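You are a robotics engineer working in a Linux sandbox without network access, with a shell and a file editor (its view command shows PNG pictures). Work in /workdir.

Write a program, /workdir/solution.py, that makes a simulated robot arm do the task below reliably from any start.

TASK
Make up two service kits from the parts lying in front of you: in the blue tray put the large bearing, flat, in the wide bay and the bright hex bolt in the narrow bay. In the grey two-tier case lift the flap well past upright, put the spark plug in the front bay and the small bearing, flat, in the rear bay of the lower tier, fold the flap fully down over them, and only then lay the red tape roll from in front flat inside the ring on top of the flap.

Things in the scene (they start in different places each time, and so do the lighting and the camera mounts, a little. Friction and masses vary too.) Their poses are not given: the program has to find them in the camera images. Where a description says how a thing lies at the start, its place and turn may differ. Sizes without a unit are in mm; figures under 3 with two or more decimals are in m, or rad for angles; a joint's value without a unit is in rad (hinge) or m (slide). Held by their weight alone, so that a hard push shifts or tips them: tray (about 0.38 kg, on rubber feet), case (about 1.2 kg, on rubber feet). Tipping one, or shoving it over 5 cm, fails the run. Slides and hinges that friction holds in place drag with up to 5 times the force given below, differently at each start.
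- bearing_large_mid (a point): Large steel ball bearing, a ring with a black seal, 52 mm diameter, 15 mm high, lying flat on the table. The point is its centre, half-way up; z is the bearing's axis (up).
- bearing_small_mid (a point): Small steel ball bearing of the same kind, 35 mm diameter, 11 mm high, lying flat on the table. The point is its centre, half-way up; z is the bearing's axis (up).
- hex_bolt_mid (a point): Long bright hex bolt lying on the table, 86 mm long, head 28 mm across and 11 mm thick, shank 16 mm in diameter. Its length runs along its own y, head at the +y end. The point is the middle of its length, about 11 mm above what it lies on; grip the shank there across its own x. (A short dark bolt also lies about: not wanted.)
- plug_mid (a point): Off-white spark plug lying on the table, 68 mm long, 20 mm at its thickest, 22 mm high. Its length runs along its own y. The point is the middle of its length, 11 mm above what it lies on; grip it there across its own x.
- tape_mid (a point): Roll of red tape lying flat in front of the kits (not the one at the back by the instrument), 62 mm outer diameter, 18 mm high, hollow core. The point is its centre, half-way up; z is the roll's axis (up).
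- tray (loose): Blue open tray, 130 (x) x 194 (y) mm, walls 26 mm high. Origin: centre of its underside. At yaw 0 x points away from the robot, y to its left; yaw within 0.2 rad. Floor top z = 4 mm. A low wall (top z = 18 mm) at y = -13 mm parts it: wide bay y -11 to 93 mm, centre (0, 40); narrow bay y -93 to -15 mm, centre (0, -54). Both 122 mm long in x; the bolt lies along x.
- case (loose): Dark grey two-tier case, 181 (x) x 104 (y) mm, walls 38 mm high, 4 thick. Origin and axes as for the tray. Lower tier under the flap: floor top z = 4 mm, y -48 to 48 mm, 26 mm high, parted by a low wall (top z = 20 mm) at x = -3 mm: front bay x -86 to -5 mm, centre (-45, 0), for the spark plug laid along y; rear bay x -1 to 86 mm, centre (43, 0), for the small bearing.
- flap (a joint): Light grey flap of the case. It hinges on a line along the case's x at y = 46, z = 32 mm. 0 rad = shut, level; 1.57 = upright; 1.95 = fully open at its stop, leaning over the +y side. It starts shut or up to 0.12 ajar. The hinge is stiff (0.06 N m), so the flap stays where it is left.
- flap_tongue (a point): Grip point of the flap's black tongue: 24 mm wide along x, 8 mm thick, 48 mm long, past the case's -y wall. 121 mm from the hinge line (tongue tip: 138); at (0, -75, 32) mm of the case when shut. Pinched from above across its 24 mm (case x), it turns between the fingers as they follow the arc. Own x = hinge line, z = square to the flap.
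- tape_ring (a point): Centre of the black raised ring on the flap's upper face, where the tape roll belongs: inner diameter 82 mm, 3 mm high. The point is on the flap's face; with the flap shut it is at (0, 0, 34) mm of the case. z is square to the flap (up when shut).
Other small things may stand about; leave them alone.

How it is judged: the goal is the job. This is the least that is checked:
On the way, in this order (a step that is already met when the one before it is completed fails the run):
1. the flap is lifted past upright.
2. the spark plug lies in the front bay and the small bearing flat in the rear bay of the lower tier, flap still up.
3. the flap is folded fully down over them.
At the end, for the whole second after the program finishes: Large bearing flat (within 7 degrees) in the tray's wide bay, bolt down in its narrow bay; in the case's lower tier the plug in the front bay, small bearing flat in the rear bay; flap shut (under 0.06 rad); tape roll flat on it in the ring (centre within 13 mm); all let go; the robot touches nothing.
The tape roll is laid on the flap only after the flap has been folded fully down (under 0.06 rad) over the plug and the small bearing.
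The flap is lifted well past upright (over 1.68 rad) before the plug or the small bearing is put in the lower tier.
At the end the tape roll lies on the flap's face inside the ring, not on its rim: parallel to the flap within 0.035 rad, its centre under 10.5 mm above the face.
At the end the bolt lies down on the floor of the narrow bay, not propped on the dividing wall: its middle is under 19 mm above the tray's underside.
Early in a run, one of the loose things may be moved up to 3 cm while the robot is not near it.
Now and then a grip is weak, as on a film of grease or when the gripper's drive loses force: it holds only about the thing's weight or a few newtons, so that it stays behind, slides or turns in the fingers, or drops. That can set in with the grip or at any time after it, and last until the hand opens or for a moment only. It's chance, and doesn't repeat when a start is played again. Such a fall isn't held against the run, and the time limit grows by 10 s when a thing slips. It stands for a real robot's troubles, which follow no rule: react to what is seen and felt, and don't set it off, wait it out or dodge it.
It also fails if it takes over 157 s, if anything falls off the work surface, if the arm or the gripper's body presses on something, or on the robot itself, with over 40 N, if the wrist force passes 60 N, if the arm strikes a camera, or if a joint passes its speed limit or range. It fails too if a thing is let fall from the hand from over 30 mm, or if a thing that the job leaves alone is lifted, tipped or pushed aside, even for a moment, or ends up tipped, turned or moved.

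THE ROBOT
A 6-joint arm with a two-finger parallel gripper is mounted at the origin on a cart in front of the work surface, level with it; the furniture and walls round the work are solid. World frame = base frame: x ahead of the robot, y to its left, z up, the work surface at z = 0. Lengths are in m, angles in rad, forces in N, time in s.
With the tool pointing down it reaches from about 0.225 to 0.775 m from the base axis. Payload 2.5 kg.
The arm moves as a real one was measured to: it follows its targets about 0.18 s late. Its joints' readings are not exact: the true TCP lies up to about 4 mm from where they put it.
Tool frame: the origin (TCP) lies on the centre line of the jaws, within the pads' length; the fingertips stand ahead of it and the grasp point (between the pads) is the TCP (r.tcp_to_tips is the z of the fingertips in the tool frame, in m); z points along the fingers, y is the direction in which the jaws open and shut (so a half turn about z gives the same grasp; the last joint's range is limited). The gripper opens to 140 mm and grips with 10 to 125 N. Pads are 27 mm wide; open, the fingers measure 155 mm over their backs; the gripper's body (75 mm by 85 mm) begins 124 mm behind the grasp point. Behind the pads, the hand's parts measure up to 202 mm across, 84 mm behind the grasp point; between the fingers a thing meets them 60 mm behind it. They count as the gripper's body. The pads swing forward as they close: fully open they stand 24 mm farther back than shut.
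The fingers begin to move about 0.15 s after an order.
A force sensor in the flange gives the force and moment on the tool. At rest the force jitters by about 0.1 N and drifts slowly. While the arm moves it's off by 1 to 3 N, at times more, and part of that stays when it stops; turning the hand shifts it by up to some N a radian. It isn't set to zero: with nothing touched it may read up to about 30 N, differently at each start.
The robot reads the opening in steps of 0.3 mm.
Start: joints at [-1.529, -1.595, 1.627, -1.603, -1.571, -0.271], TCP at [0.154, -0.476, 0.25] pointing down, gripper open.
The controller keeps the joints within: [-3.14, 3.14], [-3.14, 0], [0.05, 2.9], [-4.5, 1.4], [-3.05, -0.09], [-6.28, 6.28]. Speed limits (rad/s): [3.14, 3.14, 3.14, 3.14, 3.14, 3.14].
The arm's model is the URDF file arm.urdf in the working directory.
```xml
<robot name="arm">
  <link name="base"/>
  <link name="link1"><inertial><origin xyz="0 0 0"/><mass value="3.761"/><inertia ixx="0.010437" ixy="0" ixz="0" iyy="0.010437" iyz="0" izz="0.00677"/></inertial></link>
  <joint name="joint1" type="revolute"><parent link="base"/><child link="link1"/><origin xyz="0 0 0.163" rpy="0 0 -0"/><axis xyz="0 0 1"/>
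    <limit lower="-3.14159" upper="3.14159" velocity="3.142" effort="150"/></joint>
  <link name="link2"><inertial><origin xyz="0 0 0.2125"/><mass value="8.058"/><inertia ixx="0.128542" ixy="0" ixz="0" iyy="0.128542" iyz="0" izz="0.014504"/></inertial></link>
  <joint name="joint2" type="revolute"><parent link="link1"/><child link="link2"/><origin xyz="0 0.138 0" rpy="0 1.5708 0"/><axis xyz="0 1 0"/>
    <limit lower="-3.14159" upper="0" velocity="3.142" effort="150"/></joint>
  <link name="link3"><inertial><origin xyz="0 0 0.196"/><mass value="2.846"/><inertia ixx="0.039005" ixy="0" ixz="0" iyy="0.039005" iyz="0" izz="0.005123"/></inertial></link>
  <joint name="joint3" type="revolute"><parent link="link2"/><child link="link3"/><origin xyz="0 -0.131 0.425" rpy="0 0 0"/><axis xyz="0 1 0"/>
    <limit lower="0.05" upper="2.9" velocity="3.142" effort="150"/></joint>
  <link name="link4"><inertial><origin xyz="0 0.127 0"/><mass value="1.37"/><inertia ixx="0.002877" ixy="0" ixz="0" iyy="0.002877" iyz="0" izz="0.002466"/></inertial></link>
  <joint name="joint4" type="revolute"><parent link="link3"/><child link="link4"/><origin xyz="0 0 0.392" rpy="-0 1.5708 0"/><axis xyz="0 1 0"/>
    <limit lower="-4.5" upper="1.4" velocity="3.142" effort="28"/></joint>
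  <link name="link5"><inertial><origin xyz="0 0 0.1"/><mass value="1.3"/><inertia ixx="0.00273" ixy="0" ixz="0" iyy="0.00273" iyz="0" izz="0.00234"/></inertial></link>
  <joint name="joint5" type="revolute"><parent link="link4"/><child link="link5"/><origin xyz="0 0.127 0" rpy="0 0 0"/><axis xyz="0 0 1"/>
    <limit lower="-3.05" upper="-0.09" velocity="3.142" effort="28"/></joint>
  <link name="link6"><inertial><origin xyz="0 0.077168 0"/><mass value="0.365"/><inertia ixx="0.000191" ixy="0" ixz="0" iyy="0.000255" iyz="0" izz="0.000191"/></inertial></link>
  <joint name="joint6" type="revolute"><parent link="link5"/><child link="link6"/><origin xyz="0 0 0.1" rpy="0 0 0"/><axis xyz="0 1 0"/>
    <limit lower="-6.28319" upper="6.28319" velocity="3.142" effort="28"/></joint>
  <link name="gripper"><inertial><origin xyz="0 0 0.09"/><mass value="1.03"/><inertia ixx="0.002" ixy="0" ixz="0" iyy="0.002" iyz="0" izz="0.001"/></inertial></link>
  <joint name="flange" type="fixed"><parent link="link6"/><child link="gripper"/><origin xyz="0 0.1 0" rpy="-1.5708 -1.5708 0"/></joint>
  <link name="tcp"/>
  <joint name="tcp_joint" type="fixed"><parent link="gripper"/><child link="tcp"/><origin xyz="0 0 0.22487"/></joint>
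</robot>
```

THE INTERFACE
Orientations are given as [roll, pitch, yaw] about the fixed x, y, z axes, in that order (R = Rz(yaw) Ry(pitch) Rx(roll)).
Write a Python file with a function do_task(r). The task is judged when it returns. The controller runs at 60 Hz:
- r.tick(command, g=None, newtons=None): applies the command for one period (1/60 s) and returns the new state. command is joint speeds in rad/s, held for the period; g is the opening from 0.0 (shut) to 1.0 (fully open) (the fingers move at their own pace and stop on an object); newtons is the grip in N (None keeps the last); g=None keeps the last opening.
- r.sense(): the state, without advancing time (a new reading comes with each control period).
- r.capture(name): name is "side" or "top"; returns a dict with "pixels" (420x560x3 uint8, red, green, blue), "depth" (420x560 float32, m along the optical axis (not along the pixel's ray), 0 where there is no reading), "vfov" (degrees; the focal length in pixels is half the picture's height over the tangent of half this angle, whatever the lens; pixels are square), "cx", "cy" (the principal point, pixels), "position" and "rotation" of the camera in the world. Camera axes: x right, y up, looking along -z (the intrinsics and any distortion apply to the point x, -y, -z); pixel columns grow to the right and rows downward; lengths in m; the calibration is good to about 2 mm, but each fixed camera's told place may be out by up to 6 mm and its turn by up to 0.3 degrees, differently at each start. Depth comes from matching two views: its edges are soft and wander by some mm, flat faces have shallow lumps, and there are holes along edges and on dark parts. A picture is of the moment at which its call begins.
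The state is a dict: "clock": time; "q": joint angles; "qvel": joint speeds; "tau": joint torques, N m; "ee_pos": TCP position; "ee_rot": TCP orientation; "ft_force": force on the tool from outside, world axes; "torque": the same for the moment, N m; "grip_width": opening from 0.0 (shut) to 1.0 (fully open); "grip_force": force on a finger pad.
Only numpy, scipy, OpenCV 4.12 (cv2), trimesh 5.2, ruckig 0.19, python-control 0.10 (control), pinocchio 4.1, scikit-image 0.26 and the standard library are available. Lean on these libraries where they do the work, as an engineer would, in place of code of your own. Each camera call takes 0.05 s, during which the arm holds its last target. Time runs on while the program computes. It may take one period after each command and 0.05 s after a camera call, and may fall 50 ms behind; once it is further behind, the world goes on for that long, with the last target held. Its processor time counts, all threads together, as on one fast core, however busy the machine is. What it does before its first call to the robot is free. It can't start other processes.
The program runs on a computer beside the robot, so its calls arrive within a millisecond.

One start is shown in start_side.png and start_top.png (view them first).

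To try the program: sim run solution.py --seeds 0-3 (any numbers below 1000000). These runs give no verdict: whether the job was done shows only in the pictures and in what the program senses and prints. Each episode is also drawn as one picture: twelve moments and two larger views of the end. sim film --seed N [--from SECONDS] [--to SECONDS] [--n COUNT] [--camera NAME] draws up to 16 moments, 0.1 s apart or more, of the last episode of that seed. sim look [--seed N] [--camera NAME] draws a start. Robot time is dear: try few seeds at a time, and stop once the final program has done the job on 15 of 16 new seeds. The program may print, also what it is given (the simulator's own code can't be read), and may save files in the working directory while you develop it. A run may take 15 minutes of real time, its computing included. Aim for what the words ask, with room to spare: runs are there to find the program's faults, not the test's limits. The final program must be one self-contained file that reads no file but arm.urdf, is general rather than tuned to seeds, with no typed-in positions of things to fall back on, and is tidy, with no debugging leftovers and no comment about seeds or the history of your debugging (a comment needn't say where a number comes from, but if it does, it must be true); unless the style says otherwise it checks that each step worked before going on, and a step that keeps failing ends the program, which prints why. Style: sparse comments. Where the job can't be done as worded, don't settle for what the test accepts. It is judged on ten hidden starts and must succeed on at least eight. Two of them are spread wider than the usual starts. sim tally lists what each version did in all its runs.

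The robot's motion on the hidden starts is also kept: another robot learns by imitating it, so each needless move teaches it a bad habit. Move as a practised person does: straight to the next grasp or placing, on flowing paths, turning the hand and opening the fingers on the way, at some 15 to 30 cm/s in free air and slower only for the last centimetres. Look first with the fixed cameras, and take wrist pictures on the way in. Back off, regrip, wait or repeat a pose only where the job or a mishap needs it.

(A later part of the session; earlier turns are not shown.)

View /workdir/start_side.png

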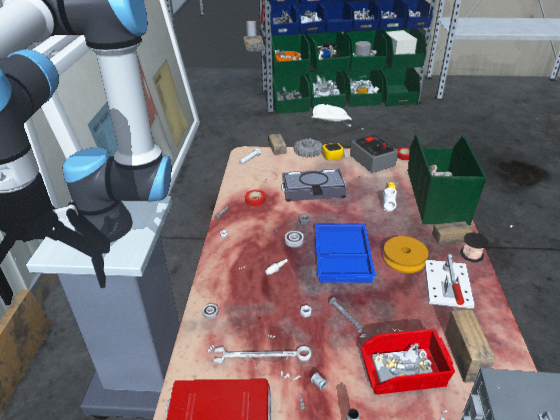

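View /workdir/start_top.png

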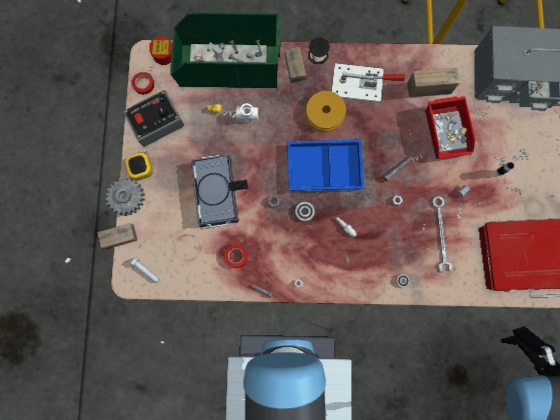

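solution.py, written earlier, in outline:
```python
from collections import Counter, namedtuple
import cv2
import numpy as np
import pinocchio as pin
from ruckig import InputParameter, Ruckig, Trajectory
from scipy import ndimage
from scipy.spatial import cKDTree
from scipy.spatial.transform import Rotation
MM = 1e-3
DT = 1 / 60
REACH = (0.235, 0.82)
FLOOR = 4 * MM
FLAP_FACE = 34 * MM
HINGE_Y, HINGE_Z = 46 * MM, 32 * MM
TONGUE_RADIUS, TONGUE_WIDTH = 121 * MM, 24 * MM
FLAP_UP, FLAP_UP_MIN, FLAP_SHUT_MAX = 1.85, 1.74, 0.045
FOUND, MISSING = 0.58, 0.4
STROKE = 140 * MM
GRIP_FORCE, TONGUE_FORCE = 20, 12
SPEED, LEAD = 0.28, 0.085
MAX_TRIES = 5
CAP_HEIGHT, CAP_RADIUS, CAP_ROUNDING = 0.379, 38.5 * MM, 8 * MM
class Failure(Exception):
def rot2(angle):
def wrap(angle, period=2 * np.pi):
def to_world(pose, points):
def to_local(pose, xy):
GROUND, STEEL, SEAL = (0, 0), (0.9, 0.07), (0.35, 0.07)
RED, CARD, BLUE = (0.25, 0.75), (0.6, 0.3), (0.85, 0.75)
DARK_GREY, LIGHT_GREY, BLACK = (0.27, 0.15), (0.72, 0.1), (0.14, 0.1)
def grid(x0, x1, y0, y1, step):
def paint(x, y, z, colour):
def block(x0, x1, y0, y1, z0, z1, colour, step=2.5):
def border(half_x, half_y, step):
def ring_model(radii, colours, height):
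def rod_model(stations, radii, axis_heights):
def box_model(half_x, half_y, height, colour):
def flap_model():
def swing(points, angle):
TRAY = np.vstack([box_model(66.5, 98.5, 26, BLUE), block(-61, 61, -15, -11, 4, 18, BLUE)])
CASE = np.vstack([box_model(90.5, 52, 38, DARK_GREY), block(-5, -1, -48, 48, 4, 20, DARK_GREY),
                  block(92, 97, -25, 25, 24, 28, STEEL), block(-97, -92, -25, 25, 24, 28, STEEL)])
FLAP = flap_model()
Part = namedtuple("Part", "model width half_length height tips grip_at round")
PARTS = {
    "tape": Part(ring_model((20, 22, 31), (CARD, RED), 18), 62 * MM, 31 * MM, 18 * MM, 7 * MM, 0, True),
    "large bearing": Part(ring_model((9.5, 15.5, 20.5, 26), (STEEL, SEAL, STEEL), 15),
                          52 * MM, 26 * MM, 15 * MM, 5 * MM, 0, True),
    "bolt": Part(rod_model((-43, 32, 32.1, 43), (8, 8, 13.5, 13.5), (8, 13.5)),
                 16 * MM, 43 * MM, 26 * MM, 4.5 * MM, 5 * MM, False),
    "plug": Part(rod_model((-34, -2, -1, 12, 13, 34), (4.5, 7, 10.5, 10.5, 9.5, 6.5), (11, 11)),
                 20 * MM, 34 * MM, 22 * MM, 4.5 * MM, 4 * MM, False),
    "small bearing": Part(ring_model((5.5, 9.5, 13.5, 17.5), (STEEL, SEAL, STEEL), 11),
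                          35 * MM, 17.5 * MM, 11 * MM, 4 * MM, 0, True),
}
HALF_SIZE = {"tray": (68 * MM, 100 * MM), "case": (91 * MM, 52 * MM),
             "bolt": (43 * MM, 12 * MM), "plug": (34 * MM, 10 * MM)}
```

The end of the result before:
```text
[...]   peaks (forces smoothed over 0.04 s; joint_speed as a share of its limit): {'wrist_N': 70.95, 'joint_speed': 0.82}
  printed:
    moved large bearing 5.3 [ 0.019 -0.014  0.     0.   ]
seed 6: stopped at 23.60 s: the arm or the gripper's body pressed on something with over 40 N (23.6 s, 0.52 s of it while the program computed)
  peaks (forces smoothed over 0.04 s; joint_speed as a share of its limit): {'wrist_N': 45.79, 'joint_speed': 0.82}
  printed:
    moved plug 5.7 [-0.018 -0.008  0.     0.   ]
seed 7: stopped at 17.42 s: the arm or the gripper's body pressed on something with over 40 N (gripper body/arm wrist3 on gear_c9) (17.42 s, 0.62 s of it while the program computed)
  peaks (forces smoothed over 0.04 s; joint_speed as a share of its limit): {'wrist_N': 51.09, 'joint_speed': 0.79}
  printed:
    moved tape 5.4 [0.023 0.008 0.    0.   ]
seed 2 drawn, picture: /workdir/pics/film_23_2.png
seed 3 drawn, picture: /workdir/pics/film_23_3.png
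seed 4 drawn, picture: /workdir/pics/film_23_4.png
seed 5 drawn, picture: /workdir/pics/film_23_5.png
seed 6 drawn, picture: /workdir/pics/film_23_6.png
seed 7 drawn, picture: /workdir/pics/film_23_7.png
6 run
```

View /workdir/pics/film_23_4.png

```bash
cd /workdir; cat > fake.py <<'E'
# kinematic stand-in for offline checks
import numpy as np,pickle,pinocchio as pin
class Fake:
    tcp_to_tips=.019
    def __init__(s,i):
        s.d=pickle.load(open(f'data/s{i}.pk','rb'))[0];s.M=pin.buildModelFromUrdf('arm.urdf');s.D=s.M.createData()
        s.q=np.array([-1.529292,-1.594512,1.6272,-1.6035,-1.5708,-0.271308]);s.t=0;s.g=1;s.log=[]
    def capture(s,n): s.t+=.05;return s.d[n]
    def sense(s):
        pin.framesForwardKinematics(s.M,s.D,s.q);T=s.D.oMf[s.M.getFrameId('tcp')]
        return dict(clock=s.t,q=s.q,ee_pos=T.translation.copy(),ee_rot=pin.rpy.matrixToRpy(T.rotation),ft_force=np.zeros(3),grip_width=s.g,grip_force=0)
    def tick(s,v,g=None,n=None):
        s.q=s.q+v/60;s.t+=1/60;s.g=g;x=s.sense();s.log.append(x);return x
E
cat > t4.py <<'E'
from solution import *
from fake import Fake
np.set_printoptions(precision=3,suppress=True,linewidth=170)
r=Fake(4);j=Job(r,r.M);j.scene.offsets=[np.zeros(5)]
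for p in((.35,-.3,.1),(.6,-.2,.1),(.62,.25,.1),(.38,.35,.1)):
    j.travel(np.array([*p,-1.3]),0);print(r.t,j.arm.pose,j.arm.tcp)
for x in r.log[::12]: print(round(x['clock'],2),x['ee_pos'],x['ee_rot'])
E
python3 t4.py
```

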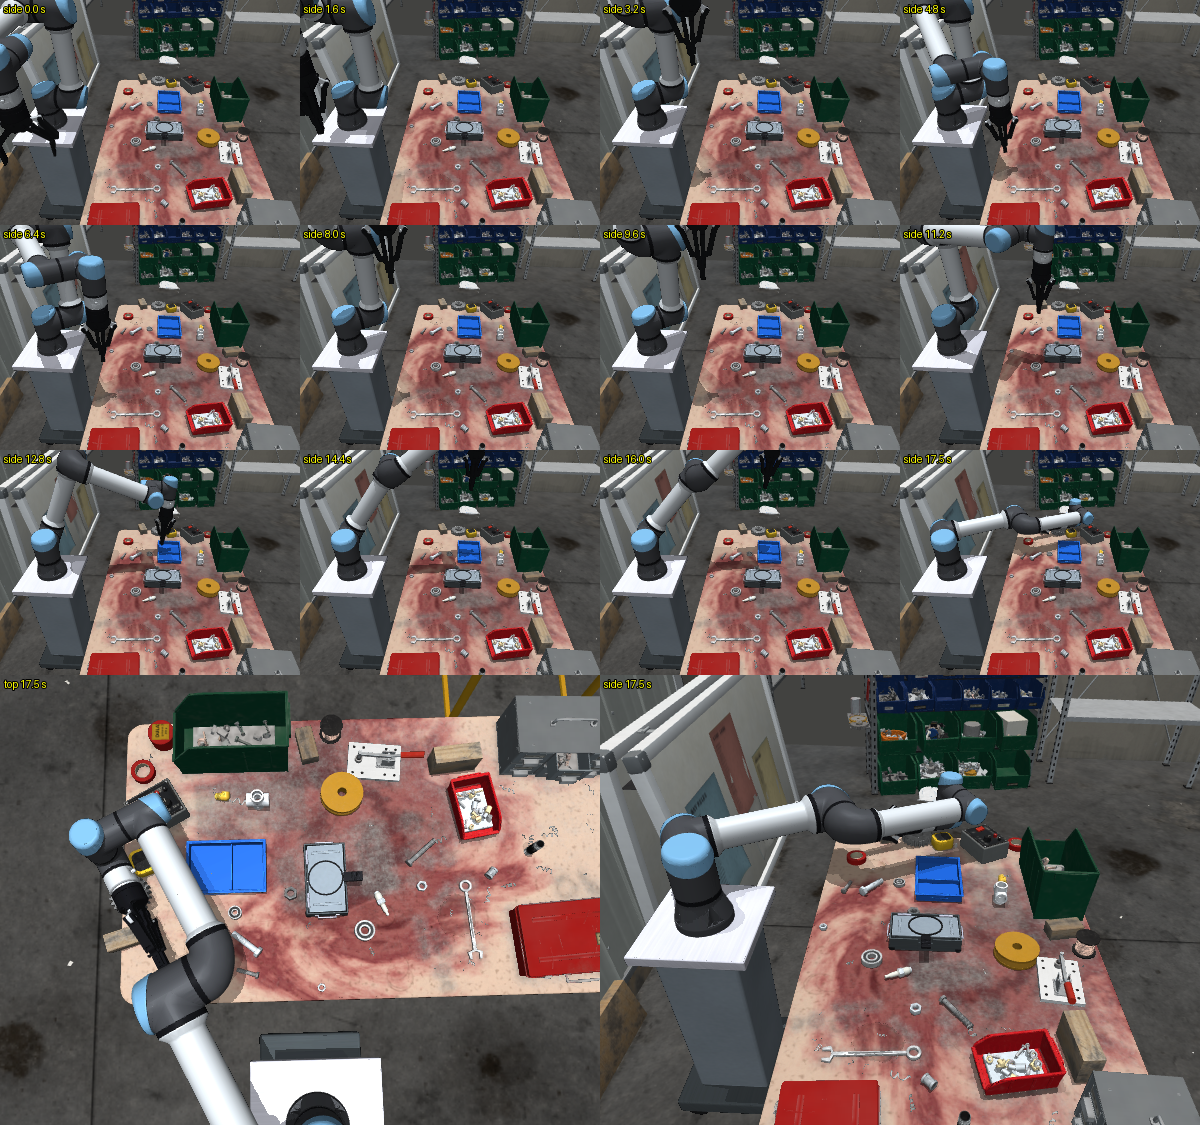

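```text
4.766666666666655 [ 0.35 -0.3   0.1  -1.3 ] [ 0.35 -0.3   0.1 ]
10.966666666666791 [ 0.6 -0.2  0.1 -1.3] [ 0.6 -0.2  0.1]
16.98333333333365 [ 0.62  0.25  0.1  -1.3 ] [0.62 0.25 0.1 ]
22.74999999999999 [ 0.38  0.35  0.1  -1.3 ] [0.38 0.35 0.1 ]
0.12 [ 0.154 -0.476  0.25 ] [ 3.142  0.    -1.258]
0.32 [ 0.154 -0.476  0.271] [ 3.142  0.    -1.258]
0.52 [ 0.154 -0.476  0.323] [ 3.142  0.    -1.258]
0.72 [ 0.154 -0.476  0.373] [ 3.142  0.    -1.258]
0.92 [ 0.169 -0.478  0.423] [-3.142  0.    -1.26 ]
1.12 [ 0.217 -0.482  0.473] [-3.142  0.    -1.266]
1.32 [ 0.273 -0.472  0.522] [ 3.142 -0.    -1.274]
1.52 [ 0.29  -0.435  0.506] [ 3.142  0.    -1.277]
1.72 [ 0.287 -0.418  0.484] [ 3.142  0.    -1.278]
1.92 [ 0.292 -0.421  0.497] [ 3.142  0.    -1.278]
2.12 [ 0.307 -0.424  0.536] [ 3.142  0.    -1.281]
2.32 [ 0.35  -0.301  0.559] [ 3.142 -0.    -1.3  ]
2.52 [ 0.35  -0.3    0.501] [ 3.142  0.    -1.3  ]
2.72 [ 0.35  -0.3    0.451] [-3.142  0.    -1.3  ]
2.92 [ 0.35  -0.3    0.401] [ 3.142  0.    -1.3  ]
3.12 [ 0.35  -0.3    0.351] [ 3.142  0.    -1.3  ]
3.32 [ 0.35  -0.3    0.301] [ 3.142  0.    -1.3  ]
3.52 [ 0.35  -0.3    0.251] [ 3.142  0.    -1.3  ]
3.72 [ 0.35  -0.3    0.201] [-3.142  0.    -1.3  ]
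3.92 [ 0.35  -0.3    0.151] [ 3.142  0.    -1.3  ]
4.12 [ 0.35  -0.3    0.113] [ 3.142  0.    -1.3  ]
4.32 [ 0.35  -0.3    0.107] [ 3.142  0.    -1.3  ]
4.52 [ 0.35 -0.3   0.1 ] [ 3.142  0.    -1.3  ]
4.72 [ 0.35 -0.3   0.1 ] [ 3.142  0.    -1.3  ]
4.92 [ 0.35  -0.3    0.109] [ 3.142  0.    -1.3  ]
5.12 [ 0.35  -0.3    0.156] [ 3.142  0.    -1.3  ]
5.32 [ 0.35  -0.3    0.207] [ 3.142  0.    -1.3  ]
5.52 [ 0.35  -0.3    0.257] [ 3.142  0.    -1.3  ]
5.72 [ 0.35  -0.3    0.307] [ 3.142  0.    -1.3  ]
5.92 [ 0.35  -0.3    0.357] [ 3.142  0.    -1.3  ]
6.12 [ 0.35  -0.3    0.407] [ 3.142  0.    -1.3  ]
6.32 [ 0.35  -0.3    0.457] [ 3.142  0.    -1.3  ]
6.52 [ 0.35  -0.3    0.508] [ 3.142  0.    -1.3  ]
6.72 [ 0.35  -0.3    0.558] [ 3.142  0.    -1.3  ]
6.92 [ 0.344 -0.289  0.563] [ 3.142  0.    -1.3  ]
7.12 [ 0.333 -0.27   0.517] [ 3.142  0.    -1.3  ]
7.32 [ 0.33  -0.263  0.502] [ 3.142  0.    -1.3  ]
7.52 [ 0.328 -0.256  0.484] [ 3.142  0.    -1.3  ]
7.72 [ 0.33  -0.255  0.484] [ 3.142  0.    -1.3  ]
7.92 [ 0.328 -0.246  0.465] [ 3.142  0.    -1.3  ]
8.12 [ 0.331 -0.245  0.464] [ 3.142  0.    -1.3  ]
8.32 [ 0.344 -0.258  0.498] [ 3.142  0.    -1.3  ]
8.52 [ 0.362 -0.272  0.537] [ 3.142  0.    -1.3  ]
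8.72 [ 0.412 -0.28   0.561] [ 3.142  0.    -1.3  ]
8.92 [ 0.596 -0.203  0.462] [ 3.142 -0.    -1.3  ]
9.12 [ 0.6   -0.2    0.402] [ 3.142  0.    -1.3  ]
9.32 [ 0.6   -0.2    0.351] [ 3.142  0.    -1.3  ]
9.52 [ 0.6   -0.2    0.301] [ 3.142  0.    -1.3  ]
9.72 [ 0.6   -0.2    0.251] [ 3.142  0.    -1.3  ]
9.92 [ 0.6   -0.2    0.201] [ 3.142  0.    -1.3  ]
10.12 [ 0.6   -0.2    0.151] [ 3.142  0.    -1.3  ]
10.32 [ 0.6   -0.2    0.113] [ 3.142  0.    -1.3  ]
10.52 [ 0.6   -0.2    0.107] [ 3.142  0.    -1.3  ]
10.72 [ 0.6 -0.2  0.1] [ 3.142  0.    -1.3  ]
10.92 [ 0.6 -0.2  0.1] [ 3.142  0.    -1.3  ]
11.12 [ 0.6   -0.2    0.109] [ 3.142  0.    -1.3  ]
11.32 [ 0.6   -0.2    0.156] [ 3.142  0.    -1.3  ]
11.52 [ 0.6   -0.2    0.207] [ 3.142  0.    -1.3  ]
11.72 [ 0.6   -0.2    0.257] [-3.142  0.    -1.3  ]
11.92 [ 0.6   -0.2    0.307] [ 3.142  0.    -1.3  ]
12.12 [ 0.6   -0.2    0.357] [ 3.142  0.    -1.3  ]
12.32 [ 0.6   -0.2    0.407] [ 3.142  0.    -1.3  ]
12.52 [ 0.6   -0.2    0.457] [ 3.142  0.    -1.3  ]
12.72 [ 0.585 -0.191  0.45 ] [-3.142 -0.    -1.3  ]
12.92 [ 0.562 -0.178  0.423] [-3.142 -0.    -1.3  ]
13.12 [ 0.531 -0.159  0.384] [-3.142 -0.    -1.3  ]
13.32 [ 0.506 -0.144  0.351] [ 3.142  0.    -1.3  ]
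13.52 [ 0.492 -0.136  0.333] [ 3.142  0.    -1.3  ]
13.72 [ 0.477 -0.127  0.314] [ 3.142  0.    -1.3  ]
13.92 [ 0.49  -0.135  0.335] [ 3.142  0.    -1.3  ]
14.12 [ 0.516 -0.148  0.371] [ 3.142  0.    -1.3  ]
14.32 [ 0.548 -0.163  0.418] [ 3.142  0.    -1.3  ]
14.52 [ 0.572 -0.169  0.453] [ 3.142  0.    -1.3  ]
14.72 [ 0.607 -0.092  0.485] [ 3.142  0.    -1.3  ]
14.92 [0.615 0.141 0.458] [ 3.142 -0.    -1.3  ]
15.12 [0.618 0.2   0.405] [-3.142  0.    -1.3  ]
15.32 [0.62  0.242 0.355] [ 3.142  0.    -1.3  ]
15.52 [0.62  0.252 0.305] [ 3.142  0.    -1.3  ]
15.72 [0.62  0.25  0.255] [-3.142  0.    -1.3  ]
15.92 [0.62  0.25  0.205] [ 3.142  0.    -1.3  ]
16.12 [0.62  0.25  0.155] [ 3.142  0.    -1.3  ]
16.32 [0.62  0.25  0.115] [ 3.142  0.    -1.3  ]
16.52 [0.62  0.25  0.108] [ 3.142  0.    -1.3  ]
16.72 [0.62  0.25  0.101] [ 3.142  0.    -1.3  ]
16.92 [0.62 0.25 0.1 ] [ 3.142  0.    -1.3  ]
17.12 [0.62  0.25  0.106] [ 3.142  0.    -1.3  ]
17.32 [0.62  0.25  0.151] [ 3.142  0.    -1.3  ]
17.52 [0.62  0.25  0.203] [ 3.142  0.    -1.3  ]
17.72 [0.62  0.25  0.253] [ 3.142  0.    -1.3  ]
17.92 [0.62  0.25  0.303] [ 3.142  0.    -1.3  ]
18.12 [0.62  0.25  0.353] [ 3.142  0.    -1.3  ]
18.32 [0.62  0.25  0.403] [ 3.142  0.    -1.3  ]
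18.52 [0.616 0.249 0.442] [ 3.142  0.    -1.3  ]
18.72 [0.578 0.242 0.475] [-3.142  0.    -1.3  ]
18.92 [0.583 0.243 0.471] [ 3.142  0.    -1.3  ]
19.12 [0.575 0.243 0.477] [ 3.142  0.    -1.3  ]
19.32 [0.576 0.246 0.475] [ 3.142  0.    -1.3  ]
19.52 [0.554 0.245 0.492] [ 3.142  0.    -1.3  ]
19.72 [0.528 0.257 0.504] [ 3.142  0.    -1.3  ]
19.92 [0.523 0.261 0.507] [ 3.142  0.    -1.3  ]
20.12 [0.492 0.282 0.519] [ 3.142  0.    -1.3  ]
20.32 [0.471 0.324 0.516] [ 3.142 -0.    -1.3  ]
20.52 [0.395 0.355 0.515] [ 3.142 -0.    -1.3  ]
20.72 [0.379 0.349 0.447] [ 3.142  0.    -1.3  ]
20.92 [0.38  0.35  0.397] [ 3.142  0.    -1.3  ]
21.12 [0.38  0.35  0.347] [-3.142  0.    -1.3  ]
21.32 [0.38  0.35  0.297] [ 3.142  0.    -1.3  ]
21.52 [0.38  0.35  0.247] [ 3.142  0.    -1.3  ]
21.72 [0.38  0.35  0.197] [ 3.142  0.    -1.3  ]
21.92 [0.38  0.35  0.147] [ 3.142  0.    -1.3  ]
22.12 [0.38  0.35  0.112] [ 3.142  0.    -1.3  ]
22.32 [0.38  0.35  0.107] [ 3.142  0.    -1.3  ]
22.52 [0.38 0.35 0.1 ] [ 3.142  0.    -1.3  ]
22.72 [0.38 0.35 0.1 ] [ 3.142  0.    -1.3  ]
```

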